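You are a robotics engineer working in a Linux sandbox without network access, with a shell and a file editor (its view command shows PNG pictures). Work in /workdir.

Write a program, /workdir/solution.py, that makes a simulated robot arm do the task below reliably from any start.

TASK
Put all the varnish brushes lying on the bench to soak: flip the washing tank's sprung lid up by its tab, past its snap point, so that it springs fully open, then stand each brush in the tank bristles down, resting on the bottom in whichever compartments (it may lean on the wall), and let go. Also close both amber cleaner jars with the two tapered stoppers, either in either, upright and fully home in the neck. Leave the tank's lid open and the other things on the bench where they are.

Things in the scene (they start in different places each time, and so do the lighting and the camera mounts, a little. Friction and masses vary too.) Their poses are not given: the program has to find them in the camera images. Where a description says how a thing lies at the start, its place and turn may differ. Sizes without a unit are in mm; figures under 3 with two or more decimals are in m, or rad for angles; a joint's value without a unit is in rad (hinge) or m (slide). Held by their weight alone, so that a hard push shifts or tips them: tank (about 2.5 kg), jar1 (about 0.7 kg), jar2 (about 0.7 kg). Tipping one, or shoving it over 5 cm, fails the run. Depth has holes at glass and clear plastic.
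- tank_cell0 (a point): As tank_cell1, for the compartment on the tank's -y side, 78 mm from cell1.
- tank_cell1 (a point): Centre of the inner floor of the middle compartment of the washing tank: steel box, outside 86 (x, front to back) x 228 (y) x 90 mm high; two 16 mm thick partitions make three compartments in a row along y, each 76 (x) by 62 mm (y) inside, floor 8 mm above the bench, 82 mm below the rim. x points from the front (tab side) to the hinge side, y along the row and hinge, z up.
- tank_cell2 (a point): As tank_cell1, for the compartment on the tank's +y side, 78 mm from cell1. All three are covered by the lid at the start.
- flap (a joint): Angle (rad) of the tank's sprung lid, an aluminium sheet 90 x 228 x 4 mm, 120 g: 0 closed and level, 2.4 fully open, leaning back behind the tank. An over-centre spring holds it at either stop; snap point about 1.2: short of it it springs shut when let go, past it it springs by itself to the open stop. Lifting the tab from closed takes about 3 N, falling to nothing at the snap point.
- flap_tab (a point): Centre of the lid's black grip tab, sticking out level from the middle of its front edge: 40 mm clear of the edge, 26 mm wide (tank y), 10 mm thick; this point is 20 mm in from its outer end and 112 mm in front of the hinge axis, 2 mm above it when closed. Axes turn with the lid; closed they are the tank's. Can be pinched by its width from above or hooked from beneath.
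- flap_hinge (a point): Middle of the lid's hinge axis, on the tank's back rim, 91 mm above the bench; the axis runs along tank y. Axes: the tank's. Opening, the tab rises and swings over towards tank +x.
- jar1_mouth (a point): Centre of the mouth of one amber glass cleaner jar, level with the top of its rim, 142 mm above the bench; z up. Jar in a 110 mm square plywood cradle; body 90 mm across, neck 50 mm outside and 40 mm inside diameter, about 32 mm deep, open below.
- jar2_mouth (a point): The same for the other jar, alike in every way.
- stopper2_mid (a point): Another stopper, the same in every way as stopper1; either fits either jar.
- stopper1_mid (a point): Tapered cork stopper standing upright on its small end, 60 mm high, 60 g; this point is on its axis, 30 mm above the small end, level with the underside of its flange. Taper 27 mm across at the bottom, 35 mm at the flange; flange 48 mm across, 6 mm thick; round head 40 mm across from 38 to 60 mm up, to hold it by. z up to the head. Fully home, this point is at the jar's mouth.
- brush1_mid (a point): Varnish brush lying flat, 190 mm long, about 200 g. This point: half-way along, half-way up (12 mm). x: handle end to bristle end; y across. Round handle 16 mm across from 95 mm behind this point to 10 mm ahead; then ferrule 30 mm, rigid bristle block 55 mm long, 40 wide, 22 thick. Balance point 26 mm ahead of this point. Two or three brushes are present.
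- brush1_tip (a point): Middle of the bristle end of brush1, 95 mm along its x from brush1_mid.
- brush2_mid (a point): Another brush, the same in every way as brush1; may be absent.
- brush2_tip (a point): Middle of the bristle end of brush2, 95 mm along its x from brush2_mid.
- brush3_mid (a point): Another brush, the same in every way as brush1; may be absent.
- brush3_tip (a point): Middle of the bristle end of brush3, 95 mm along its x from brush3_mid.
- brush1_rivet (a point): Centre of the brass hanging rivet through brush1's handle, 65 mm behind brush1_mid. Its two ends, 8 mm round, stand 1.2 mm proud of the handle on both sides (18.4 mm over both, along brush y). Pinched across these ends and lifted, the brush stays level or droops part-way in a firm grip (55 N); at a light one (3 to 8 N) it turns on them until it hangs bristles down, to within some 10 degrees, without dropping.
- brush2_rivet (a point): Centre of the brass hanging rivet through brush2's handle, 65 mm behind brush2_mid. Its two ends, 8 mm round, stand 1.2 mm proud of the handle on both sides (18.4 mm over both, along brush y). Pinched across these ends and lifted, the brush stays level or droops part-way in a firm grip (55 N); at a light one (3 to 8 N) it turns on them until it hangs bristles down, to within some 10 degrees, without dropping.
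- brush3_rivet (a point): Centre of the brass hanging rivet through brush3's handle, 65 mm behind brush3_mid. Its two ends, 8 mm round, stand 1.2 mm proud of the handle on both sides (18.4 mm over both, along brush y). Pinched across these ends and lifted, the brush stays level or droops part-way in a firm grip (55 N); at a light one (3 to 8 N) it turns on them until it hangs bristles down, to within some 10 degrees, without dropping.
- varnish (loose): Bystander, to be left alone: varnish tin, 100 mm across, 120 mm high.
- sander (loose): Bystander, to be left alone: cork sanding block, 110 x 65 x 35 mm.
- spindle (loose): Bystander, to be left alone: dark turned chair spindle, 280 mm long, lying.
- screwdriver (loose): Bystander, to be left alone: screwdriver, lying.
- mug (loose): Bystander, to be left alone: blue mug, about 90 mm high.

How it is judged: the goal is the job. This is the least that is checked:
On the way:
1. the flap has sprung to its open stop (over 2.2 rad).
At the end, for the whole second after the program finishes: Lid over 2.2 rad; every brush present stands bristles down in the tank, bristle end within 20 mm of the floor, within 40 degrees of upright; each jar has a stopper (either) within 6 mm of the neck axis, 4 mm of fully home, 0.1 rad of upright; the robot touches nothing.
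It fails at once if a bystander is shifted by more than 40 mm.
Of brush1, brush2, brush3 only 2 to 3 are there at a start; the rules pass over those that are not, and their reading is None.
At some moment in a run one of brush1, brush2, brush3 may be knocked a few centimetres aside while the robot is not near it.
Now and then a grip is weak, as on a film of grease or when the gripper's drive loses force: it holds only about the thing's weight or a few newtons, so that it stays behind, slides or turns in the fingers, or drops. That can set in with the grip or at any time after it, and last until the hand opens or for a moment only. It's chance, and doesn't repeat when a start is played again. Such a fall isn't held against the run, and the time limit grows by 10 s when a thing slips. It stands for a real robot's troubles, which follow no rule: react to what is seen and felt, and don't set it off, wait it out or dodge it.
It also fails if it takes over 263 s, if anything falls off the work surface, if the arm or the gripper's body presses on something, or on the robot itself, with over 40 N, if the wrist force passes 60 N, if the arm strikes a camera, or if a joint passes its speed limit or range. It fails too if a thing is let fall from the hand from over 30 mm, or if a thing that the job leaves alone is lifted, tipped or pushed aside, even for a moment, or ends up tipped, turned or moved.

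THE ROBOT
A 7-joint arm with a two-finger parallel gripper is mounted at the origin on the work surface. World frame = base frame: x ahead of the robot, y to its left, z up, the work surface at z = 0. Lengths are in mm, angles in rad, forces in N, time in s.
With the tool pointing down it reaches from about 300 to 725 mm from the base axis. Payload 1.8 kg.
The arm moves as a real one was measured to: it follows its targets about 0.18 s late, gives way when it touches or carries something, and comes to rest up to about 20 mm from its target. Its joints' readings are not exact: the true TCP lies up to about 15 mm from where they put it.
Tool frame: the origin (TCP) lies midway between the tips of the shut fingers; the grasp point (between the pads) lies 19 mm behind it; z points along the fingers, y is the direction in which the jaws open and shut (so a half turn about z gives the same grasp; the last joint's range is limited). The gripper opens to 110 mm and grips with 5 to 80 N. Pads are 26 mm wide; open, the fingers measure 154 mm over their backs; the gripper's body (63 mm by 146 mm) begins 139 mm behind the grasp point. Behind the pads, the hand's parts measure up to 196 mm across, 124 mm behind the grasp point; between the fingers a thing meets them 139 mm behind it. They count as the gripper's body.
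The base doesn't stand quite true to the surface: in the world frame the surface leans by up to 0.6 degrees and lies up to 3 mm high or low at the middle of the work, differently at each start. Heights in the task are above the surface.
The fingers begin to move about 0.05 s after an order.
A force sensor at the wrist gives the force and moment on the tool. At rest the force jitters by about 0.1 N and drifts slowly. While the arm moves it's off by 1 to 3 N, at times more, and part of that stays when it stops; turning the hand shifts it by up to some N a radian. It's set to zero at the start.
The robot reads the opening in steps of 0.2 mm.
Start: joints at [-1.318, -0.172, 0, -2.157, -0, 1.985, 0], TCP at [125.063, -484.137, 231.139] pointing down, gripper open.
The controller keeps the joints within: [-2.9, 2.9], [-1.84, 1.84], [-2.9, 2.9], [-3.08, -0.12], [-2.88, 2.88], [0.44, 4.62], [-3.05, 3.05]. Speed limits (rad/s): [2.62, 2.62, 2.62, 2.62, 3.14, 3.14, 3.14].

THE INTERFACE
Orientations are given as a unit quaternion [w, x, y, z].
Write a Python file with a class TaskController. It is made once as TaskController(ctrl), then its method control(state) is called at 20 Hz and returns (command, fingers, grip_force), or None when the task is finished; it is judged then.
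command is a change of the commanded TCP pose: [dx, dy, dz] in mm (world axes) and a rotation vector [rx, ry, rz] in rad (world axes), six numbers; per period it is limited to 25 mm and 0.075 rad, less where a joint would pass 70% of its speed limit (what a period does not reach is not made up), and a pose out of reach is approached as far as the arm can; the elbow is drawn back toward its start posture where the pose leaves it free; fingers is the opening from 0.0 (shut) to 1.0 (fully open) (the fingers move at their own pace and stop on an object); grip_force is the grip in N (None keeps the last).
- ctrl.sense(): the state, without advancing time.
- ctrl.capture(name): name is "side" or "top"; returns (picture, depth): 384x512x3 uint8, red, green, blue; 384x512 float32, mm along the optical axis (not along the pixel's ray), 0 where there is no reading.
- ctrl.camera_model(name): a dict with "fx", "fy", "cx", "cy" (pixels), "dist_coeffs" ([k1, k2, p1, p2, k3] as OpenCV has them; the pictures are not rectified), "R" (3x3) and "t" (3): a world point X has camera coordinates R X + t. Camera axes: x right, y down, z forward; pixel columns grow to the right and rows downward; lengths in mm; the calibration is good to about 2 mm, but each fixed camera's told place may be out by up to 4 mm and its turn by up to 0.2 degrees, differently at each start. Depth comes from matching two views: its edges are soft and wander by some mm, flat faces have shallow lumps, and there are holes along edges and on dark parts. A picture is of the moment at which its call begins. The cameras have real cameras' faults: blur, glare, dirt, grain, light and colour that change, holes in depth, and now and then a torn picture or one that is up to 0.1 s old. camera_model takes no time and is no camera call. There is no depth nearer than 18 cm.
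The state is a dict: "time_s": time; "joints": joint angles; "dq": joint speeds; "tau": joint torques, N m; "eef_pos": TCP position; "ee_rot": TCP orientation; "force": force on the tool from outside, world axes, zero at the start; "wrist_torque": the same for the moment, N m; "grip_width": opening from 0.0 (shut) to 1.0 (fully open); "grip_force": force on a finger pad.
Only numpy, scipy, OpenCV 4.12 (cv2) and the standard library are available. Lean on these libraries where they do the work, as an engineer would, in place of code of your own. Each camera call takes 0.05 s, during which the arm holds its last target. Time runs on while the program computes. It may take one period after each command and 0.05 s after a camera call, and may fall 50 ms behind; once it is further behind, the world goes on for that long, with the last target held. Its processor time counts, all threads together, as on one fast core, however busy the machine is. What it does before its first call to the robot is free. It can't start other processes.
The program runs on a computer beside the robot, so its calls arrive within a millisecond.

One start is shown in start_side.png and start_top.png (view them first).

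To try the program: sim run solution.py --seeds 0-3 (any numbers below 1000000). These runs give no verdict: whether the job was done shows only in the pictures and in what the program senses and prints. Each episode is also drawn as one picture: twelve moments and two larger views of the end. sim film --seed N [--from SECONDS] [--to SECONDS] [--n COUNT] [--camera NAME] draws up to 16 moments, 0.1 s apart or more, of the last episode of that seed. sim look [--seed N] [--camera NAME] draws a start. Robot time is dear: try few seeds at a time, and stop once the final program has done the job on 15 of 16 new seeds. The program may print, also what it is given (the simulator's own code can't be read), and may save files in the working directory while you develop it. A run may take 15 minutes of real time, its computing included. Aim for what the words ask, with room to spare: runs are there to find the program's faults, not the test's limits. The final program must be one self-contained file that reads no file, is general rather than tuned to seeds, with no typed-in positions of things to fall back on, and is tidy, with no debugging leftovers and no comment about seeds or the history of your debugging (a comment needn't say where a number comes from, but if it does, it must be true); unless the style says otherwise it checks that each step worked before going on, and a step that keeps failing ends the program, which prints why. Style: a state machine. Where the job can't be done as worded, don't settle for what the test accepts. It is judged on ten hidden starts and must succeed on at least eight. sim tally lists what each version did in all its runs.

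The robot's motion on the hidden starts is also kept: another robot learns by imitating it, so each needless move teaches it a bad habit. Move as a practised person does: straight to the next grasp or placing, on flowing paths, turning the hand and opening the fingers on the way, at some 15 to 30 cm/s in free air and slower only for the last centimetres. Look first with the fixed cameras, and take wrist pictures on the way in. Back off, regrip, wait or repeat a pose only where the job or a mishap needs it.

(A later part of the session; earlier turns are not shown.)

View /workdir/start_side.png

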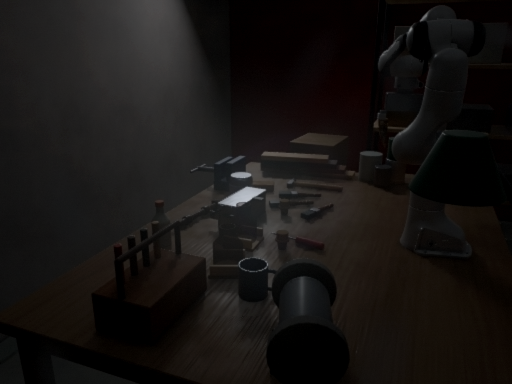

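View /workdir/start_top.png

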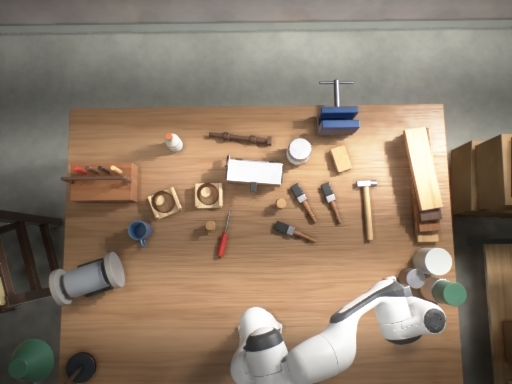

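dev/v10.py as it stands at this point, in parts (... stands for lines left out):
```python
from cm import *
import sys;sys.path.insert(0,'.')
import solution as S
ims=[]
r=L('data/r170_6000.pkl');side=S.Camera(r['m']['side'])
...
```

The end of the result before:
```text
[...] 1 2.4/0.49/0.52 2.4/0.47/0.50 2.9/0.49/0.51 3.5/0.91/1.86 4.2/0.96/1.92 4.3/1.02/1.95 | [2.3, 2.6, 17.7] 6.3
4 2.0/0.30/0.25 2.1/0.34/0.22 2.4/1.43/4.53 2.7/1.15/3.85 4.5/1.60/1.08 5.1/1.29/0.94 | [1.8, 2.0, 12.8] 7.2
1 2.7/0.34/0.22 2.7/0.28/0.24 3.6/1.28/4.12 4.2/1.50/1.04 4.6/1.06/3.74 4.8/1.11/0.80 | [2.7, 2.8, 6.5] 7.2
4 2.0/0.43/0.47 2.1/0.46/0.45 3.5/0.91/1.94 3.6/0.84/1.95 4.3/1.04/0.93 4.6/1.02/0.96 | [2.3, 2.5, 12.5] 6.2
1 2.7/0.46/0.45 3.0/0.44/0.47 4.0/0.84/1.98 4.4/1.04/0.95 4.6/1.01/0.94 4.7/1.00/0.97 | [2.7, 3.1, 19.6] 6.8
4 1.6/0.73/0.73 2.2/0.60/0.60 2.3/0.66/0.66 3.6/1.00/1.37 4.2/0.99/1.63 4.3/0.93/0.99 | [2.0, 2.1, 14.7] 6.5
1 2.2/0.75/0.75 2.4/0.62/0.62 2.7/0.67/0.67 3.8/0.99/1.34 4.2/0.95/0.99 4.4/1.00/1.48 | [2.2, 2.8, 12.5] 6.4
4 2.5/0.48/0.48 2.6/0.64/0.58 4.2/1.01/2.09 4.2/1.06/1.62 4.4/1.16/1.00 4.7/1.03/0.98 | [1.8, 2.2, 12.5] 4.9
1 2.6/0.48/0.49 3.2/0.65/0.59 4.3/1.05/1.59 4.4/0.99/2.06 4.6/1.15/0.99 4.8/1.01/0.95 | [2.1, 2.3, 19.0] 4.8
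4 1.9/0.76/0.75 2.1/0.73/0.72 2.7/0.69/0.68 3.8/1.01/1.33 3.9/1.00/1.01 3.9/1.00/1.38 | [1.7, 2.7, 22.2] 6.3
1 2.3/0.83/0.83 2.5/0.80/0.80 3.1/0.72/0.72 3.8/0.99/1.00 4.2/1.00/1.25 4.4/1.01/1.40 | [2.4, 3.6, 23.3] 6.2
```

```bash
cd /workdir; python3 - <<'E'
s=open('dev/part1.py').read()
s=s.replace("from collections import deque","from collections import deque, namedtuple")
s=s.replace('''def prism(*sections):''','''def jacobian(tcp, origins, axes):
    return np.r_[np.cross(axes, tcp - origins).T / 1000, axes.T]


def joint_travel(joints, poses):
    """How far the joints turn along a list of hand poses; infinite if they near a limit or have to whirl."""
    q, travel = np.array(joints, float), 0.0
    for a, b in zip(poses, poses[1:]):
        steps = int(max(np.linalg.norm((b - a)[:3]) / 35, np.linalg.norm((b - a)[3:]) / 0.15)) + 2
        for pose in np.linspace(a, b, steps)[1:]:
            frame, origins, axes = kinematics(q)
            J = jacobian(frame[:3, 3], origins, axes)
            inverse = np.linalg.pinv(J)
            spin = (attitude(*pose[3:]) * Rotation.from_matrix(frame[:3, :3].T)).as_rotvec()
            step = inverse @ np.r_[(pose[:3] - frame[:3, 3]) / 1000, spin]
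            q += step - 0.15 * ELBOW_RETURN * (np.eye(7) - inverse @ J)[:, 2] * q[2]
            travel += np.linalg.norm(step)
            if abs(step).max() > 0.4 or min((q - JOINT_LOW).min(), (JOINT_HIGH - q).min()) < 0.2:
                return np.inf
    return travel


def prism(*sections):''')
s=s.replace('''def outline(x0''','''def fallen_stopper(slope):
    """Height map of a stopper on its side, the head towards +x and raised by a slope."""
    def height(x, y):
        radius = np.select([abs(x) > 30, x < 0, x <= 6], [0, 17.5 + x * 4 / 30, 24], 20)
        return (abs(y) < radius) * (24 + slope * (x - 3) + np.sqrt(np.maximum(radius ** 2 - y ** 2, 0)))
    return height


def outline(x0''')
s=s.replace('''BRUSH = Relief(''','''# A fallen stopper rests on its flange alone, or on the flange and either end.
FALLEN_STOPPERS = {slope: Relief(fallen_stopper(slope), 32, turns=16) for slope in (-0.16, 0.0, 0.33)}
BRUSH = Relief(''')
a=s.index("    def tank(self):");b=s.index("    def jars(self):")
s=s[:a]+'''    def tank(self):
        """Pose of the tank, if its lid is shut."""
        fits = [self.fit(LID, pose) for pose in self.candidates(LID, 1)]
        return self.snap(LID, fits[0][0]) if fits and fits[0][1] < 11 else None

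    def stoppers(self, fallen_too=False):
        """The stoppers on the bench, the best match first."""
        fits = []
        for slope, relief in [(None, STOPPER)] + list(FALLEN_STOPPERS.items()) * fallen_too:
            for start in self.candidates(relief, 4):
                for flip in ([0] if slope is None else [0, np.pi]):
                    pose, misfit, in_view = self.fit(relief, start + (0, 0, flip))
                    if in_view < 0.7 or misfit > (5.5 if slope is None else 4.0):
                        continue
                    if slope is None:
                        fits.append((misfit, Stopper(np.r_[pose[:2], STOPPER_SHANK], UP)))
                    else:
                        axis = np.cos(slope) * heading(pose[2]) + np.sin(slope) * UP
                        fits.append((misfit, Stopper(np.r_[pose[:2], 24 - 3 * slope], axis)))
        found = []
        for _, stopper in sorted(fits, key=lambda f: f[0]):
            if all(np.linalg.norm(stopper.mid - s.mid) > 38 for s in found):
                found.append(stopper)
        return found

    def has_dark_bristles(self, pose):
        bristles = self.red(pose, [(x, y, 22) for x in range(50, 90, 6) for y in (-10, 0, 10)])
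        ferrule = self.red(pose, [(x, y, 22) for x in (18, 25, 32) for y in (-10, 0, 10)])
        bench = self.red(pose, [(x, y, 0) for x in range(-60, 100, 10) for y in (-40, 40)])
        return bristles < 0.89 * min(ferrule, bench)

    def brushes(self, around=None, radius=0.0):
        """Poses of the brushes lying on the bench, the best match first."""
        found = []
        fits = [self.fit(BRUSH, pose) for pose in self.candidates(BRUSH, 8, around, radius)
                if self.has_dark_bristles(pose)]
        for pose, misfit, in_view in sorted(fits, key=lambda f: f[1]):
            apart = all(np.linalg.norm(on_brush(pose, 52) - on_brush(p, 52)) > 36 for p in found)
            if misfit < 4.3 and in_view > 0.7 and apart:
                found.append(self.snap(BRUSH, pose))
        return found

    def height_at(self, point):
        u, v = self.camera.project(point).round().astype(int)
        return np.median(np.nan_to_num(self.height[v - 1:v + 2, u - 1:u + 2]))

'''+s[b:]
s=s.replace('''UP = np.array([0.0, 0.0, 1.0])
''','''UP = np.array([0.0, 0.0, 1.0])

Stopper = namedtuple("Stopper", "mid axis")    # the axis points to the head
''')
s=s.replace('''        return np.median(sample(self.colour[..., 0], self.camera.project(place(local_points, np.r_[pose[:2], 0], pose[2]))))
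''','''        uv = self.camera.project(place(local_points, np.r_[pose[:2], 0], pose[2]))
        return np.median(sample(self.colour[..., 0], uv))
''')
s=s.replace('''        centre = np.r_[pose[:2], relief.level]
        window = self.camera.window(centre + relief.radius * np.array([[1, 1, 0], [-1, -1, 0], [1, -1, 0], [-1, 1, 0]]), 3)
''','''        window = self.camera.window(lathe((relief.level, relief.radius)) + np.r_[pose[:2], 0], 3)
''')
open('dev/part1.py','w').write(s)

s=open('dev/part2.py').read()
s=s.replace("""        solids = hand_solids(opening) + [WRIST_SOLID]
        lines = np.vstack([np.linspace(s[:, None], s[None], 9).reshape(-1, 3) for s in solids[:-1]] + solids[-1:])
        points = attitude(*pose[3:]).apply(np.unique(lines.round(), axis=0)) + pose[:3]
""","""        points = attitude(*pose[3:]).apply(hand_skin(opening)) + pose[:3]
""")
s=s.replace("np.where(fresh[seen] > 9, fresh[seen], 0)","np.where(fresh[seen] > 12, fresh[seen], 0)")
s=s.replace("""        needed = np.max([self.highest(poses, 48) + hang, self.highest(poses, 75) - 50,
                         self.highest(poses, 105) - 135], 0) + 25
""","""        needed = np.max([self.highest(poses, 48) + hang]
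                        + [self.highest(poses + up * lean, radius) - up * np.cos(poses[:, 4])
                           for up, radius in ((60, 72), (140, 100), (240, 70))], 0) + 25
""").replace("""        poses = start + share[:, None] * (goal - start)
""","""        poses = start + share[:, None] * (goal - start)
        lean = np.c_[-attitude_z(poses), np.zeros((len(poses), 2))]
""").replace("np.c_[-attitude_z(poses), np.zeros((len(poses), 2))]","-np.sin(poses[:, 4:]) * np.c_[np.cos(poses[:, 3]), np.sin(poses[:, 3])]").replace("self.highest(poses + up * lean, radius)","self.highest(poses[:, :2] + up * lean, radius)")
s=s.replace("self.jacobian = np.r_[np.cross(axes, tcp - origins).T / 1000, axes.T]","self.jacobian = jacobian(tcp, origins, axes)")
s=s.replace('''    def remove(self, start, end, radius):
        """Forgets a thing that lies along a line."""
        along = (end - start)[:2]
        share = np.clip((GRID - start[:2]) @ along / max(along @ along, 1e-6), 0, 1)
        self.heights[np.linalg.norm(GRID - start[:2] - share[..., None] * along, axis=-1) < radius] = 0
''','''    def without(self, start, end, radius):
        """A copy that leaves out a thing lying along a line."""
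        along = (end - start)[:2]
        share = np.clip((GRID - start[:2]) @ along / max(along @ along, 1e-6), 0, 1)
        outside = np.linalg.norm(GRID - start[:2] - share[..., None] * along, axis=-1) >= radius
        return Obstacles(self.heights * outside)
''').replace('''    def __init__(self, view):
        self.heights = np.zeros(GRID.shape[:2], np.float32)
        self.refresh(view)
''','''    def __init__(self, heights):
        self.heights = heights
''')
s=s[:s.index('# ---------------------------------------------------------------- the task')]
open('dev/part2.py','w').write(s)
E
cat > dev/part3.py <<'E'
# ---------------------------------------------------------------- the task

FAST, GENTLE, SLOW, FEEL = 220.0, 150.0, 80.0, 35.0    # mm/s
TAB_GRIP, STOPPER_GRIP, PIVOT_GRIP, CARRY_GRIP = 15.0, 30.0, 5.5, 40.0    # N
TAB_RADIUS, LID_RELEASE = 116.0, 1.55
SLIP_ALLOWANCE = 25.0
MAX_MISHAPS = 4
# Where to try next, across and along the side camera's line of sight, when a stopper lands on the rim.
RIM_SEARCH = [(0, 0), (0, 7), (0, -7), (7, 0), (-7, 0), (6, 11), (-6, 11), (-6, -11), (6, -11)]


class Mishap(Exception):
    """A step did not work; the scene is looked at again and the step repeated."""


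class Hold:
    """A thing between the fingers; notices from the jaws when it slides or is gone."""

    def __init__(self, name, least_width, put_back=None):
        self.name, self.least_width, self.put_back = name, least_width, put_back
        self.readings = deque(maxlen=6)
        self.slipped = False

    def check(self, arm):
        if arm.width < self.least_width:
            raise Mishap(f"lost hold of the {self.name}")
        self.readings.append((arm.grip, arm.width))
        grips, widths = np.transpose(self.readings)
        if len(grips) == self.readings.maxlen and np.ptp(grips) == 0:
            self.slipped |= abs(widths[-1] - widths[-3]) > 0.9 or arm.state["grip_force"] < 0.5 * arm.grip


def best_of(options, score, enough):
    """The first option that scores enough, or else the best."""
    scores = []
    for option in options:
        scores.append(score(option))
        if scores[-1] >= enough:
            break
    return options[int(np.argmax(scores))]


def raised(pose, height):
    return pose + (0, 0, height, 0, 0)


class TaskController:
    """State machine.  A state is a generator: it yields once per control period and returns the next state.

    survey -> open_lid -> (pick_stopper -> seat_stopper) twice -> (pick_brush -> stand_brush) per brush -> finish.
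    A Mishap in any state leads to recover, which looks again and goes back to what is left to do.
    """

    def __init__(self, ctrl):
        self.ctrl = ctrl
        self.top, self.side = Camera(ctrl.camera_model("top")), Camera(ctrl.camera_model("side"))
        self.calibration = Calibration(self.top, self.side)
        self.obstacles = Obstacles(np.zeros(GRID.shape[:2], np.float32))
        self.arm = self.bench = self.tank = None
        self.jars, self.glass = [], []
        self.stoppers, self.brushes = [], []    # those still to be picked up
        self.brush_count = 0
        self.lid_open = False
        self.closed_jars, self.filled_cells = set(), set()
        self.hold = None
        self.load, self.load_tilt = np.zeros(3), 0.0    # how the held thing sits in the tool frame
        self.pending_check = None    # (place, test, complaint), made once the hand has moved out of the way
        self.mishaps = Counter()
        self.next_picture = 0.0
        self.machine = self.run()

    def control(self, state):
        if self.arm is None:
            self.arm = Arm(state, self.calibration)
        self.arm.sense(state)
        if next(self.machine, "finished") == "finished":
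            return None
        return self.arm.command(self.ctrl.sense()["time_s"])

    def run(self):
        state = self.survey
        while state is not None:
            try:
                state = yield from state()
            except Mishap as mishap:
                self.say(f"{state.__name__}: {mishap}")
                self.mishaps[state.__name__] += 1
                if self.mishaps[state.__name__] > MAX_MISHAPS:
                    self.say(f"giving up: {state.__name__} keeps failing")
                    return
                state = self.recover

    def next_job(self):
        if not self.lid_open:
            return self.open_lid
        if len(self.closed_jars) < 2 and self.stoppers:
            return self.pick_stopper
        return self.pick_brush if self.brushes and len(self.filled_cells) < 3 else self.finish

    @property
    def now(self):
        return self.arm.state["time_s"]

    def say(self, message):
        print(f"{self.now:6.2f} s  {message}")

    # ------------------------------------------------------------ the scene

    def tank_point(self, local):
        return place(local, np.r_[self.tank[:2], 0], self.tank[2])

    def lid_points(self, angle, radii, ys):
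        return self.tank_point([(HINGE_X - r * np.cos(angle), y, HINGE_Z + r * np.sin(angle))
                                for r in radii for y in ys])

    def cell_point(self, cell):
        return self.tank_point([0, (cell - 1) * CELL_PITCH, TANK_FLOOR])

    def mark_known_obstacles(self):
        """Adds what the top camera's depth does not show, or did not at the last look."""
        self.glass = [lathe((0, 48), (90, 48), (JAR_MOUTH + 3, 28)) + np.r_[jar, 0] for jar in self.jars]
        for i, jar in enumerate(self.jars):
            self.obstacles.add_post(jar, 48, 105)
            self.obstacles.add_post(jar, 28, JAR_MOUTH + STOPPER_SHANK * (i in self.closed_jars))
        for cell in self.filled_cells:
            self.obstacles.add_post(self.cell_point(cell), 18, 198)
        if self.lid_open:
            self.obstacles.add(self.lid_points(LID_OPEN, range(0, 93, 4), range(-114, 115, 4)))
            self.obstacles.add(self.lid_points(LID_OPEN, range(92, 133, 4), range(-12, 13, 4)))

    # ------------------------------------------------------------ looking

    def look_down(self, count):
        return TopView(self.top, [self.ctrl.capture("top") for _ in range(count)], self.bench)

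    def look_from_side(self, count):
        return merge_depths([self.ctrl.capture("side")[1] for _ in range(count)])

    def find_hand(self, state, depth):
        """Corrects the calibration by a side picture; returns the TCP and the rotation as that camera has them."""
        tcp, rotation = np.asarray(state["eef_pos"]), Rotation.from_quat(state["ee_rot"], scalar_first=True)
        centre = tcp + rotation.apply([0, 0, -130])
        expected = self.calibration.hand_in_side(state["joints"], centre) @ self.calibration.errors
        ignore = WRIST_SOLIDS + [lathe((60, 32), (-25, 32))] * (self.hold is not None)
        solids, ignore = ([rotation.apply(s) + tcp + expected for s in group]
                          for group in (hand_solids(state["grip_width"] * JAW_SPAN), ignore))
        shift = locate(self.side, depth, solids, ignore + self.glass)
        if shift is not None:
            smear = 0.03 * abs(self.side.sight_axes(centre) @ self.arm.velocity)    # the picture may be a little old
            self.calibration.saw_hand(state["joints"], centre, expected + shift, np.hypot([2.0, 2.5, 6.0], smear))
        return tcp + self.calibration.hand_in_side(state["joints"], tcp) @ self.calibration.errors, rotation

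    def watch_hand(self, see_load=None):
        """Now and then takes a side picture in passing, for the calibration and for see_load(depth, tcp, rotation)."""
        if self.now >= self.next_picture:
            self.next_picture = self.now + 0.45
            state, depth = self.ctrl.sense(), self.ctrl.capture("side")[1]
            tcp, rotation = self.find_hand(state, depth)
            if see_load:
                see_load(depth, tcp, rotation)

    def shows(self, depth, points):
        """Whether the side camera finds something at most of these points of the scene, or cannot tell."""
        points = points + self.calibration.thing_in_side(points.mean(0))
        u, v = self.side.project(points).round().astype(int).clip(0, (511, 383)).T
        beyond = depth[v, u] - self.side.depth_of(points)
        return np.sum(beyond > 35) <= np.sum(abs(beyond) <= 35)

    def sees_lid_open(self, depth):
        return self.shows(depth, self.lid_points(LID_OPEN, (45, 60, 75), range(-90, 91, 10)))

    def sees_stopper_home(self, depth, jar):
        """Whether a stopper's head stands on a jar, no higher than it does when fully home."""
        mouth = np.r_[self.jars[jar], JAR_MOUTH]
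        seen_at = mouth + self.calibration.thing_in_side(mouth)
        solids = [s + seen_at - STOPPER_SHANK * UP for s in STOPPER_SOLIDS[1:]]
        shift = locate(self.side, depth, solids, [lathe((-60, 40), (-8, 30)) + seen_at])
        self.say(f"DBG home {jar} {None if shift is None else (self.side.sight_axes(mouth) @ shift).round(1)}")
        if shift is None:
            return self.shows(depth, lathe((12, 10), (22, 10)) + mouth)
        return self.side.sight_axes(mouth)[1] @ shift > -7

    def sees_handle(self, depth, cell):
        """Whether a brush's handle rises out of a compartment."""
        floor = self.cell_point(cell)
        floor = floor + self.calibration.thing_in_side(floor)
        window = self.side.window(floor + prism((100, 70, -70, 70), (170, 70, -70, 70)), 0)
        x, y, z = place(self.side.cloud(depth, window).reshape(-1, 3) - floor, 0, -self.tank[2]).T
        self.say(f"DBG handle {cell} {np.sum((abs(x) < 55) & (abs(y) < CELL_PITCH / 2) & (z > 115) & (z < 155))}")
        return np.sum((abs(x) < 55) & (abs(y) < CELL_PITCH / 2) & (z > 115) & (z < 155)) > 10

    def sees_brush_standing(self, depth, cell):
        """Like sees_handle, but another handle may be in the way."""
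        upright = self.cell_point(cell) + np.outer(range(115, 160, 4), UP)
        return self.sees_handle(depth, cell) or self.shows(depth, upright)

    def update_brushes(self, view):
        """The brushes that a view shows on the bench, and the known ones that the arm hides in it."""
        found = view.brushes()
        hidden = [b for b in self.brushes if all(np.linalg.norm(on_brush(b, 52) - on_brush(f, 52)) > 36 for f in found)
                  and view.fit(BRUSH, b)[2] < 0.85]
        self.brushes = (found + hidden)[:3 - len(self.filled_cells)]
        self.brush_count = max(self.brush_count, len(found) + len(self.filled_cells))
        self.obstacles.refresh(view)
        self.mark_known_obstacles()

    # ------------------------------------------------------------ moving

    def nearest_yaw(self, yaw, position):
        """Of the yaws that give the same grasp, the least turn that suits the last joint."""
        options = yaw + np.pi * np.arange(-4, 5)
        options = options[abs(options - np.arctan2(position[1], position[0])) < 2.4]
        return options[abs(options - self.arm.goal[3]).argmin()]

    def head_for(self, goal, hang=0.0):
        """Queues the free path to a pose, which is reached from straight above."""
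        self.arm.go(self.obstacles.route(self.arm.goal, goal, hang), FAST)
        self.arm.go([goal], GENTLE)

    def effort(self, *goals, hang=0.0):
        """How far the joints would turn on the way through some poses; infinite if they cannot."""
        poses = [self.arm.goal]
        for goal in goals:
            poses += self.obstacles.route(poses[-1], goal, hang) + [goal]
        return joint_travel(self.arm.state["joints"], poses)

    def follow(self, watch=None, until=None):
        """Runs through the queued waypoints, by default until the last is about to be reached."""
        arm = self.arm
        while not (until() if until else not arm.waypoints):
            if np.linalg.norm(arm.force) > 18:
                arm.halt()
                arm.go([arm.goal + np.r_[10 * arm.force / np.linalg.norm(arm.force), 0, 0]], SLOW)
                yield from self.wait(0.7)
                raise Mishap("ran into something")
            if self.hold:
                self.hold.check(arm)
            if self.pending_check and np.linalg.norm(arm.position - self.pending_check[0]) > 70:
                self.make_pending_check()
            elif watch:
                watch()
            yield

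    def make_pending_check(self):
        (_, test, complaint), self.pending_check = self.pending_check, None
        self.next_picture = self.now + 0.3
        if not any(test(self.look_from_side(1)) for _ in range(3)):
            raise Mishap(complaint)

    def wait(self, seconds):
        end = self.now + seconds - 1e-3
        while self.now < end:
            yield

    def settle(self, tolerance, watch=None):
        """Lets the hand come to rest on its goal."""
        arm = self.arm
        yield from self.follow(watch, lambda: arm.arrived)
        end = self.now + 1.0
        yield from self.follow(watch, lambda: self.now > end or np.linalg.norm(arm.position - arm.lead[:3]) < tolerance)

    def feel_down(self, z, speed, limit, watch=None):
        """Goes on down to a height, or until the hand meets a force; returns whether it did."""
        arm = self.arm
        arm.go([raised(arm.goal, z - arm.goal[2])], speed)
        yield from self.follow(watch, lambda: arm.arrived or arm.force[2] > limit)
        touched = arm.force[2] > limit
        if touched:
            arm.halt()
        return touched

    def approach(self, grasp, opening, watch=None):
        """Takes the open hand to just above a grasp, finding the hand in the side camera on the way in."""
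        arm = self.arm
        opening_from = arm.position.copy()
        self.head_for(raised(grasp, 28))

        def on_the_way():
            if np.linalg.norm(arm.position - opening_from) > 40 or not arm.waypoints:
                arm.opening = opening
            if np.linalg.norm(arm.position - grasp[:3]) < 230:
                self.watch_hand()
            if watch:
                watch()

        yield from self.follow(on_the_way)
        arm.opening = opening
        arm.zero_force()

    def reach_in(self, grasp, opening):
        yield from self.approach(grasp, opening)
        if not (yield from self.feel_down(grasp[2], SLOW, 5.0, self.watch_hand)):
            yield from self.settle(2.5)
        elif self.arm.position[2] > grasp[2] + 8:
            raise Mishap("the fingers came down on something")

    def close_fingers(self, force):
        """Shuts the fingers without a slap until they stop, and grips anew if the pads feel too little."""
        arm = self.arm
        arm.grip = force
        for attempt in range(2):
            widths, end = deque([np.inf] * 3, maxlen=3), self.now + 1.5
            while (arm.opening > max(arm.width - 12, 0) or max(widths) - min(widths) > 0.3) and self.now < end:
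                arm.opening = max(arm.opening - 7, 0)
                widths.append(arm.width)
                yield
            if arm.width < 5 or arm.state["grip_force"] > 0.5 * force or attempt:
                break
            self.say("the grip is weak: gripping again")
            yield from self.open_fingers(arm.width + 20)
        arm.opening = 0.0

    def open_fingers(self, opening):
        self.hold, self.arm.opening = None, min(opening, JAW_SPAN)
        end = self.now + 0.6
        while self.arm.width < self.arm.opening - 10 and self.now < end:
            yield

    def carry_to(self, goal, hang, see_load, within):
        """Carries the held thing to goal(), watching it on the way in, and higher if it slides in the fingers."""
        arm, hold = self.arm, self.hold

        def watch():
            if np.linalg.norm(arm.position - goal()[:3]) < within:
                self.watch_hand(see_load)

        self.head_for(goal(), hang)
        yield from self.follow(watch, lambda: not arm.waypoints or hold.slipped)
        if hold.slipped:
            self.say(f"the {hold.name} slid in the fingers")
            arm.waypoints.clear()
            self.head_for(raised(goal(), SLIP_ALLOWANCE), hang + SLIP_ALLOWANCE)
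            yield from self.follow(watch, lambda: arm.arrived)
            for _ in range(3):
                self.next_picture = 0.0
                self.watch_hand(see_load)
                yield

    # ------------------------------------------------------------ states

    def survey(self):
        for count in (4, 8, 12):
            view = self.look_down(count)
            self.tank, self.jars = view.tank(), view.jars()
            self.stoppers, self.brushes = view.stoppers()[:2], view.brushes()[:3]
            seen = (f"{int(self.tank is not None)} tank, {len(self.jars)} jars, "
                    f"{len(self.stoppers)} stoppers, {len(self.brushes)} brushes")
            if self.tank is not None and len(self.jars) == len(self.stoppers) == 2 and len(self.brushes) >= 2:
                break
            yield
        else:
            self.say(f"giving up: found {seen}")
            return None
        self.say(f"found {seen}")
        self.bench, self.brush_count = view.bench, len(self.brushes)
        self.obstacles.refresh(view)
        self.mark_known_obstacles()
        depth = self.look_from_side(3)
        self.register_cameras(view, depth)
        self.find_hand(self.arm.state, depth)
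        return self.next_job()

    def register_cameras(self, view, depth):
        """Ties the two cameras together by the bench, the jars and the stoppers."""
        calibration, cluttered = self.calibration, ndimage.maximum_filter(self.obstacles.heights, 7) > 0
        for camera, cloud in ((self.top, self.top.cloud(view.depth)), (self.side, self.side.cloud(depth))):
            points = cloud[::2, ::2].reshape(-1, 3)
            points = points[(abs(points[:, 2]) < 25) & (abs(points[:, 0] - 450) < 250) & (abs(points[:, 1]) < 500)]
            points = points[~cluttered[self.obstacles.cells(points)]]
            patches = (points[:, 0] // 170) * 100 + points[:, 1] // 250
            for patch in np.unique(patches):
                if np.sum(patches == patch) > 25:
                    calibration.saw_bench(camera, np.median(points[patches == patch], 0))
        for jar, other in (self.jars, self.jars[::-1]):
            shift = locate_jar(self.side, depth, jar, other)
            if shift is not None:
                calibration.saw_thing(np.r_[jar, 120], shift, [1.0, 1.3, np.inf])
        for mid, _ in self.stoppers:
            shift = locate(self.side, depth, [s + mid - STOPPER_SHANK * UP for s in STOPPER_SOLIDS], self.glass)
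            if shift is not None:
                calibration.saw_thing(mid, shift, [3.0, 3.5, 5.0])

    def open_lid(self):
        """Pinches the tab by its width, lets it turn between the pads on its way up, and lets go past the snap."""
        arm = self.arm
        arc = [self.lid_points(angle, [TAB_RADIUS], [0])[0] - 9 * UP for angle in np.linspace(0, LID_RELEASE, 16)]
        hinge = self.tank_point([HINGE_X, 0, HINGE_Z - 9])
        yaw = self.nearest_yaw(self.tank[2], arc[0])
        jaw_axis = heading(yaw + np.pi / 2)
        yield from self.reach_in(np.r_[arc[0], yaw, 0], 60)

        arm.zero_force()
        arm.give = jaw_axis[None]
        yield from self.close_fingers(TAB_GRIP)
        if abs(arm.width - TAB_WIDTH) > 4:
            raise Mishap(f"missed the tab (jaws at {arm.width:.1f} mm)")
        self.hold = Hold("tab", TAB_WIDTH - 8)
        self.calibration.touched(arm.state["joints"], arm.state["eef_pos"], jaw_axis, arc[0], 1.3)

        def ride_the_arc():
            radial = arm.position - hinge
            radial -= radial @ jaw_axis * jaw_axis
            arm.give = np.array([jaw_axis, radial / np.linalg.norm(radial)])

        arm.go([np.r_[point, yaw, 0] for point in arc], GENTLE)
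        yield from self.follow(ride_the_arc, lambda: arm.arrived)
        arm.stiffen()
        yield from self.open_fingers(62)
        if not any(self.sees_lid_open(self.look_from_side(1)) for _ in range(14)):
            raise Mishap("the lid did not spring open")
        self.say("lid open")
        self.lid_open = True
        self.mark_known_obstacles()
        return self.next_job()

    def sighting_yaw(self, point):
        """With the jaws along its line of sight, the side camera sees best how a thing sits between them."""
        across = self.side.sight_axes(point)[0]
        return self.nearest_yaw(np.arctan2(across[1], across[0]), point)

    def stopper_grasp(self, stopper, others):
        """A pose to take a stopper by its head: from above if it stands, leaning over the head if it lies."""
        mid, axis = stopper
        if axis[2] > 0.9:
            yaws = sorted(self.sighting_yaw(mid) + np.linspace(-1.5, 1.5, 11), key=lambda y: abs(y - self.arm.goal[3]))
            return best_of([np.r_[mid + 11 * UP, yaw, 0] for yaw in yaws], lambda g: others.clearance(g, 66), 12)
        towards_end = np.arctan2(-axis[1], -axis[0])
        grasps = []
        for lean in (0.75, 0.55, 0.95, 0.35, 0.15):
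            tcp = mid + 20 * axis + 6 * attitude(towards_end, lean).apply(UP)
            turns = sorted(range(-2, 3), key=lambda k: abs(towards_end + k * np.pi - self.arm.goal[3]))[:2]
            grasps += [np.r_[tcp, towards_end + k * np.pi, lean * (-1) ** k] for k in turns]
        grasp = best_of(grasps, lambda g: others.clearance(g, 66, 8) if self.effort(g) < np.inf else -1, 8)
        if self.effort(grasp) == np.inf:
            raise Mishap("the fallen stopper is out of reach")
        return grasp

    def pick_stopper(self):
        arm = self.arm
        self.stoppers.sort(key=lambda s: np.linalg.norm(s.mid - arm.position))
        mid, axis = stopper = self.stoppers[0]
        others = self.obstacles.without(mid - 18 * axis, mid + 18 * axis, 34)
        grasp = self.stopper_grasp(stopper, others)
        yield from self.reach_in(grasp, 66)
        yield from self.close_fingers(STOPPER_GRIP)
        if abs(arm.width - STOPPER_HEAD - 3) > 8:
            raise Mishap(f"missed the stopper (jaws at {arm.width:.1f} mm)")

        def put_back():
            self.head_for(raised(grasp, 30), 60)
            yield from self.settle(4.0)
            arm.zero_force()
            yield from self.feel_down(grasp[2] - 8, FEEL, 4.0)

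        self.hold, self.obstacles = Hold("stopper", STOPPER_HEAD - 16, put_back), others
        self.stoppers.pop(0)
        self.mark_known_obstacles()
        to_tool = arm.rotation.inv()
        self.load = to_tool.apply(mid - STOPPER_SHANK * axis - arm.position) * (1, 0, 1)    # the small end
        down = attitude(*grasp[3:]).inv().apply(-axis)
        self.load_tilt = np.arctan2(down[0], down[2])
        return self.seat_stopper

    def seat_stopper(self):
        """Lowers the stopper into the neck, giving way sideways, until the flange is felt to land on the rim."""
        arm = self.arm
        jar = max(set(range(2)) - self.closed_jars, key=lambda j: np.linalg.norm(self.jars[j] - arm.position[:2]))
        mouth = np.r_[self.jars[jar], JAR_MOUTH]
        sight = self.side.sight_axes(mouth)
        tilt, as_picked, sightings = -self.load_tilt, self.load.copy(), deque(maxlen=3)

        def end_at(point, yaw):
            return np.r_[point - attitude(yaw, tilt).apply(self.load), yaw, tilt]

        def room_and_ease(yaw):
            pose = end_at(mouth - STOPPER_SHANK * UP, yaw)
            return self.obstacles.without(mouth, mouth, 32).clearance(pose, 66, 12) - self.effort(pose, hang=50)

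        yaw = self.sighting_yaw(mouth)
        if abs(tilt) > 0.1:
            yaw = max(arm.goal[3] + np.linspace(-3, 3, 13), key=room_and_ease)

        def see_stopper(depth, tcp, rotation):
            frame = rotation * Rotation.from_euler("y", self.load_tilt + np.pi)
            solids = [frame.apply(s) + tcp + rotation.apply(self.load) for s in STOPPER_SOLIDS]
            fingers = [rotation.apply(s) + tcp for s in hand_solids(arm.width)]
            shift = locate(self.side, depth, solids, fingers + self.glass, search=10, slack=28.0)
            if shift is not None:
                sightings.append(self.load + rotation.inv().apply(sight[:2].T @ sight[:2] @ shift) * (1, 0, 1))
                change = np.median(sightings, 0) - as_picked
                self.load = as_picked + change * (1.0 if np.linalg.norm(change) > 6 else 0.6)
            self.say(f"DBG stopper {None if shift is None else (sight @ shift).round(1)} load {self.load.round(1)} v {arm.pace:.0f}")

        yield from self.carry_to(lambda: end_at(mouth + 20 * UP, yaw), max(self.load[2], 25), see_stopper, 130)
        yield from self.follow(lambda: self.watch_hand(see_stopper), lambda: arm.pace < 60)
        for across, along in RIM_SEARCH:
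            aim = mouth + (across * sight[0] + along * sight[2]) * (1, 1, 0)
            arm.go([end_at(aim + 8 * UP, yaw)], SLOW)
            yield from self.follow()
            arm.zero_force()
            rim_level = end_at(mouth, yaw)[2]

            def slide_in():
                if arm.position[2] < rim_level - 5:
                    arm.give = np.eye(3)[:2]

            yield from self.feel_down(min(rim_level - STOPPER_SHANK - 10, JAR_MOUTH + 3), FEEL, 4.0, slide_in)
            arm.stiffen()
            self.say(f"DBG depth {rim_level - arm.position[2]:.1f} pos {np.round(arm.position + arm.rotation.apply(self.load) - mouth,1)} F {arm.force.round(1)}")
            if rim_level - arm.position[2] > 11:
                break
            self.say("the stopper landed on the rim")
            arm.go([raised(arm.goal, 8)], SLOW)
        else:
            raise Mishap("could not find the jar's mouth")

        yield from self.open_fingers(64)
        self.say("stopper seated")
        self.closed_jars.add(jar)
        self.mark_known_obstacles()
        if len(self.closed_jars) == 2:
            self.update_brushes(self.look_down(2))
        self.pending_check = (arm.position, lambda d: self.sees_stopper_home(d, jar), "the stopper is not home")
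        arm.go([arm.goal - np.r_[40 * attitude(yaw, tilt).apply(UP), 0, 0]], GENTLE)
        return self.next_job()

    def rivet_grasp(self, brush):
        """The roomiest way to pinch a brush's rivet: hand pose, opening, and the room it leaves."""
        rivet = on_brush(brush, -RIVET_BACK)
        others = self.obstacles.without(on_brush(brush, -95), on_brush(brush, 10), 18)
        pose = np.r_[rivet[:2], 3, self.nearest_yaw(brush[2], rivet), 0]
        opening = best_of([46, 38, 31], lambda o: others.clearance(pose, o, 8), 8)
        return pose, opening, others.clearance(pose, opening, 8)

    def pick_brush(self):
        """Pinches the rivet lightly and swings it up over the bristle end, which stays where it lies."""
        arm = self.arm
        self.brushes.sort(key=lambda b: np.linalg.norm(on_brush(b, -RIVET_BACK) - arm.position))
        brush = best_of(self.brushes, lambda b: self.rivet_grasp(b)[2], 8)
        grasp, opening, room = self.rivet_grasp(brush)
        self.say(f"DBG room {room} opening {opening}")
        next_look = self.now + 0.9

        def mind_the_brush():
            """As long as the top camera still sees it, makes sure that the brush has not been moved."""
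            nonlocal next_look
            if self.now >= max(next_look, self.next_picture - 0.3):
                view = self.look_down(1)
                pose, misfit, in_view = view.fit(BRUSH, brush)
                next_look = self.now + 0.5 if in_view > 0.7 else np.inf
                moved = np.linalg.norm(on_brush(pose, -RIVET_BACK) - on_brush(brush, -RIVET_BACK))
                self.say(f"DBG mind {misfit:.1f} {in_view:.2f} {moved:.1f}")
                if in_view > 0.7 and (misfit > 5.5 or moved > 8):
                    raise BrushMoved

        try:
            yield from self.approach(grasp, opening, mind_the_brush)
        except BrushMoved:
            self.say("the brush has been moved")
            arm.waypoints.clear()
            self.update_brushes(self.look_down(2))
            if any(b is brush for b in self.brushes) or len(self.brushes) + len(self.filled_cells) < self.brush_count:
                raise Mishap("cannot see where the brush went")
            return self.pick_brush
        arm.go([raised(grasp, 8)], SLOW)
        if (yield from self.feel_down(-10, FEEL, 3.5, self.watch_hand)) and arm.position[2] > 10:
            raise Mishap("the fingers came down on something")
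        self.say(f"DBG bench at {arm.position[2]:.1f} F {arm.force.round(1)} xy {(arm.position - grasp[:3]).round(1)}")
        self.calibration.touched(arm.state["joints"], arm.state["eef_pos"], UP, np.zeros(3), 1.5)
        arm.shift_to_calibration()
        start = raised(arm.goal, 1.5)
        arm.go([start], FEEL)
        yield from self.close_fingers(PIVOT_GRIP)
        self.say(f"DBG brush width {arm.width:.1f} F {arm.force.round(1)}")
        if not 13 < arm.width < RIVET_WIDTH + 2:
            raise Mishap(f"missed the rivet (jaws at {arm.width:.1f} mm)")

        arc = [start + np.r_[RIVET_TO_TIP * ((1 - np.cos(a)) * heading(brush[2]) + np.sin(a) * UP), 0, 0]
               for a in np.linspace(0, 1.45, 13)]

        def put_back():
            self.head_for(raised(arc[-1], 10), RIVET_TO_TIP)
            yield from self.follow()
            arm.grip = PIVOT_GRIP
            arm.go(arc[:0:-1] + [raised(start, 5)], SLOW)
            yield from self.settle(6.0)

        self.hold = Hold("brush", 9, put_back)
        self.brushes = [b for b in self.brushes if b is not brush]
        self.obstacles = self.obstacles.without(on_brush(brush, -95), on_brush(brush, 78), 29)
        self.load = np.array([0, 0, 1.5 - RIVET_Z])    # the rivet
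        self.load_tilt = 0.18 * np.cos(brush[2] - start[3])    # friction keeps the brush short of plumb
        arm.go(arc + [raised(arc[-1], 25)], 170)
        yield from self.follow()
        return self.stand_brush

    def stand_brush(self):
        """Grips firmly, leans the hand so that the brush is plumb, and lowers it onto the tank's floor."""
        arm = self.arm
        free = [c for c in range(3) if c not in self.filled_cells]
        cell = free[min(len(self.brushes), len(free) - 1)]    # far side first, so as not to pass over handles
        floor = self.cell_point(cell)
        yaw = self.nearest_yaw(self.tank[2] + np.pi / 2, floor)
        hang = RIVET_TO_TIP + self.load[2]
        sightings = deque(maxlen=3)

        def see_brush(depth, tcp, rotation):
            if arm.position[2] > hang + 25:
                arm.grip = CARRY_GRIP
                swing = locate_swing(self.side, depth, tcp + rotation.apply(self.load), rotation, self.glass)
                if swing is not None:
                    sightings.append(swing)
                    self.load_tilt = np.median(sightings)
                self.say(f"DBG swing {swing} w {arm.width:.1f} z {arm.position[2]:.0f} yaw {arm.lead[3]:.2f}")

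        def tip_at(z):
            tilt = -np.clip(self.load_tilt, -0.6, 0.6)
            return np.r_[floor[:2] - attitude(yaw, tilt).apply(self.load)[:2], z + hang, yaw, tilt]

        yield from self.carry_to(lambda: tip_at(TANK_RIM + 28), hang, see_brush, np.inf)
        yield from self.follow(lambda: self.watch_hand(see_brush), lambda: arm.pace < 110)
        for _ in range(3):
            if abs(self.load_tilt) > 0.7:
                raise Mishap("the brush does not hang bristles down")
            arm.go([tip_at(TANK_RIM + 20), tip_at(TANK_RIM + 10)], SLOW)
            yield from self.follow()
            arm.zero_force()
            arm.go([tip_at(TANK_RIM - 15)], SLOW)
            arm.go([tip_at(TANK_FLOOR + 14)], 110)
            yield from self.feel_down(TANK_FLOOR + hang - 14, FEEL, 3.5)
            self.say(f"DBG brush tip {arm.position[2] - hang:.1f} F {arm.force.round(1)} tilt {arm.lead[4]:.2f}")
            if arm.position[2] - hang < TANK_FLOOR + 45:
                break
            self.say("the brush caught on the tank")
            arm.go([raised(arm.goal, 35)], SLOW)
            yield from self.settle(5.0)
            sightings.clear()
            while len(sightings) < 3 and self.now < self.next_picture + 1:
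                see_brush(self.look_from_side(1), *self.find_hand(arm.state, self.look_from_side(1)))
                yield
        else:
            raise Mishap("the brush will not go into the tank")

        yield from self.open_fingers(46)
        self.say("brush standing")
        self.filled_cells.add(cell)
        self.update_brushes(self.look_down(2))
        self.pending_check = (arm.position, lambda d: self.sees_brush_standing(d, cell), "the brush is not standing")
        arm.go([raised(arm.goal, 60)], GENTLE)
        return self.next_job()

    def finish(self):
        yield from self.follow(until=lambda: self.arm.arrived)
        self.pending_check = None
        depth = self.look_from_side(3)
        jars = sum(self.sees_stopper_home(depth, jar) for jar in self.closed_jars)
        brushes = sum(self.sees_brush_standing(depth, cell) for cell in self.filled_cells)
        if not self.sees_lid_open(depth) or jars < 2 or brushes < self.brush_count:
            raise Mishap(f"{jars} of 2 jars closed, {brushes} of {self.brush_count} brushes in the tank")
        self.say(f"done: lid open, 2 jars closed, {brushes} brushes in the tank")
        return None

    def recover(self):
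        """Empties the hand, swings it out of the top camera's way and takes stock."""
        arm = self.arm
        arm.waypoints.clear()
        if len(arm.give):
            arm.stiffen()
        self.pending_check = None
        if self.hold and self.hold.put_back and arm.width >= self.hold.least_width:
            yield from self.hold.put_back()
        yield from self.open_fingers(max(arm.opening, arm.width + 22))
        sides = (0.8, -1.0) if len(self.closed_jars) == 2 else (-1.0, 0.8)
        for azimuth in sides:
            lookout = 400 * heading(azimuth) + 240 * UP
            arm.go([raised(arm.goal, 30)], GENTLE)
            self.head_for(np.r_[lookout, self.nearest_yaw(azimuth, lookout), 0], 30)
            yield from self.follow(until=lambda: arm.arrived)
            if self.take_stock():
                break
        return self.next_job()

    def take_stock(self):
        """Finds anew what is done and what is left; returns whether everything is accounted for."""
        view, depth = self.look_down(6), self.look_from_side(3)
        shut_tank = view.tank()
        if shut_tank is not None:
            self.tank = shut_tank
        self.lid_open = shut_tank is None and self.sees_lid_open(depth)

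        self.stoppers = []
        for i, jar in enumerate(self.jars):
            top = view.height_at(np.r_[jar, JAR_MOUTH + 32])
            if top > ARM_ABOVE:
                continue
            self.closed_jars.discard(i)
            if top < JAR_MOUTH:
                self.jars[i] = min(view.jars() + [jar], key=lambda j: 60 if j is jar else np.linalg.norm(j - jar))
            elif self.sees_stopper_home(depth, i):
                self.closed_jars.add(i)
            else:
                self.stoppers.append(Stopper(np.r_[jar, top - STOPPER_SHANK], UP))
        wanted = 2 - len(self.closed_jars)
        if len(self.stoppers) < wanted:
            self.stoppers = (self.stoppers + view.stoppers(fallen_too=True))[:wanted]

        if self.lid_open:
            self.filled_cells = {c for c in range(3) if (
                self.sees_brush_standing if c in self.filled_cells else self.sees_handle)(depth, c)}
        self.update_brushes(view)
        self.say(f"lid {'open' if self.lid_open else 'shut'}, {len(self.closed_jars)} jars closed, "
                 f"{len(self.filled_cells)} brushes standing; to pick up: {len(self.stoppers)} stoppers, "
                 f"{len(self.brushes)} brushes")
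        return len(self.stoppers) == wanted and len(self.brushes) + len(self.filled_cells) >= self.brush_count
E
python3 - <<'E'
s=open('dev/part3.py').read()
s=s.replace('''class Hold:''','''class BrushMoved(Exception):
    """The brush that the hand is heading for is no longer where it was."""


class Hold:''').replace("[1.0, 1.3, np.inf]","[1.0, 1.3, 1e3]")
open('dev/part3.py','w').write(s)
s=open('dev/part2.py').read()
s=s.replace("view.height > 225","view.height > ARM_ABOVE")
s=s.replace('''    def go(self, poses''','''    def shift_to_calibration(self):
        """Takes on a changed calibration at once, without moving the hand."""
        tcp = np.asarray(self.state["eef_pos"], float)
        self.offset = self.calibration.hand_in_scene(self.state["joints"], tcp) @ self.calibration.errors
        self.position = tcp + self.offset
        self.halt()

    def go(self, poses''')
open('dev/part2.py','w').write(s)
s=open('dev/part1.py').read()
s=s.replace("from collections import deque","from collections import Counter, deque")
s=s.replace("CELL = 5.0\n","ARM_ABOVE = 225.0    # anything higher than this is the arm\nCELL = 5.0\n")
s=s.replace('''def locate_jar(''','''def locate_swing(camera, depth, rivet, rotation, ignore):
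    """The angle about the jaw axis, from the fingers' direction, at which a brush hangs; None if it is not seen."""
    window = camera.window(rivet + lathe((-170, 170), (30, 170)), 0)
    points = camera.cloud(depth, window)[depth[window] > 0]
    x, y, z = rotation.inv().apply(points[points[:, 2] > 10] - rivet).T
    near = (abs(y) < 32) & (abs(np.hypot(x, z) - 75) < 40) & (z > -20)
    if near.sum() < 15:
        return None
    swing = np.median(np.arctan2(x, z)[near])
    frame = rotation * Rotation.from_euler("y", swing)
    block, handle = (frame.apply(s) + rivet for s in BRUSH_SOLIDS)
    shift = locate(camera, depth, [block], [handle] + ignore, search=10, slack=28.0)
    return swing if shift is None else swing + frame.inv().apply(shift)[0] / 118


def locate_jar(''')
open('dev/part1.py','w').write(s)
E
cat > dev/mk.sh <<'E'
cd /workdir; cat dev/part1.py dev/part2.py dev/part3.py > dev/full.py; grep -v 'DBG' dev/full.py > solution.py; cat dev/full.py dev/logwrap.py > dev/dbg.py
E
sh dev/mk.sh; python3 -c "import solution"; time sim run dev/dbg.py --seeds 1-4
```

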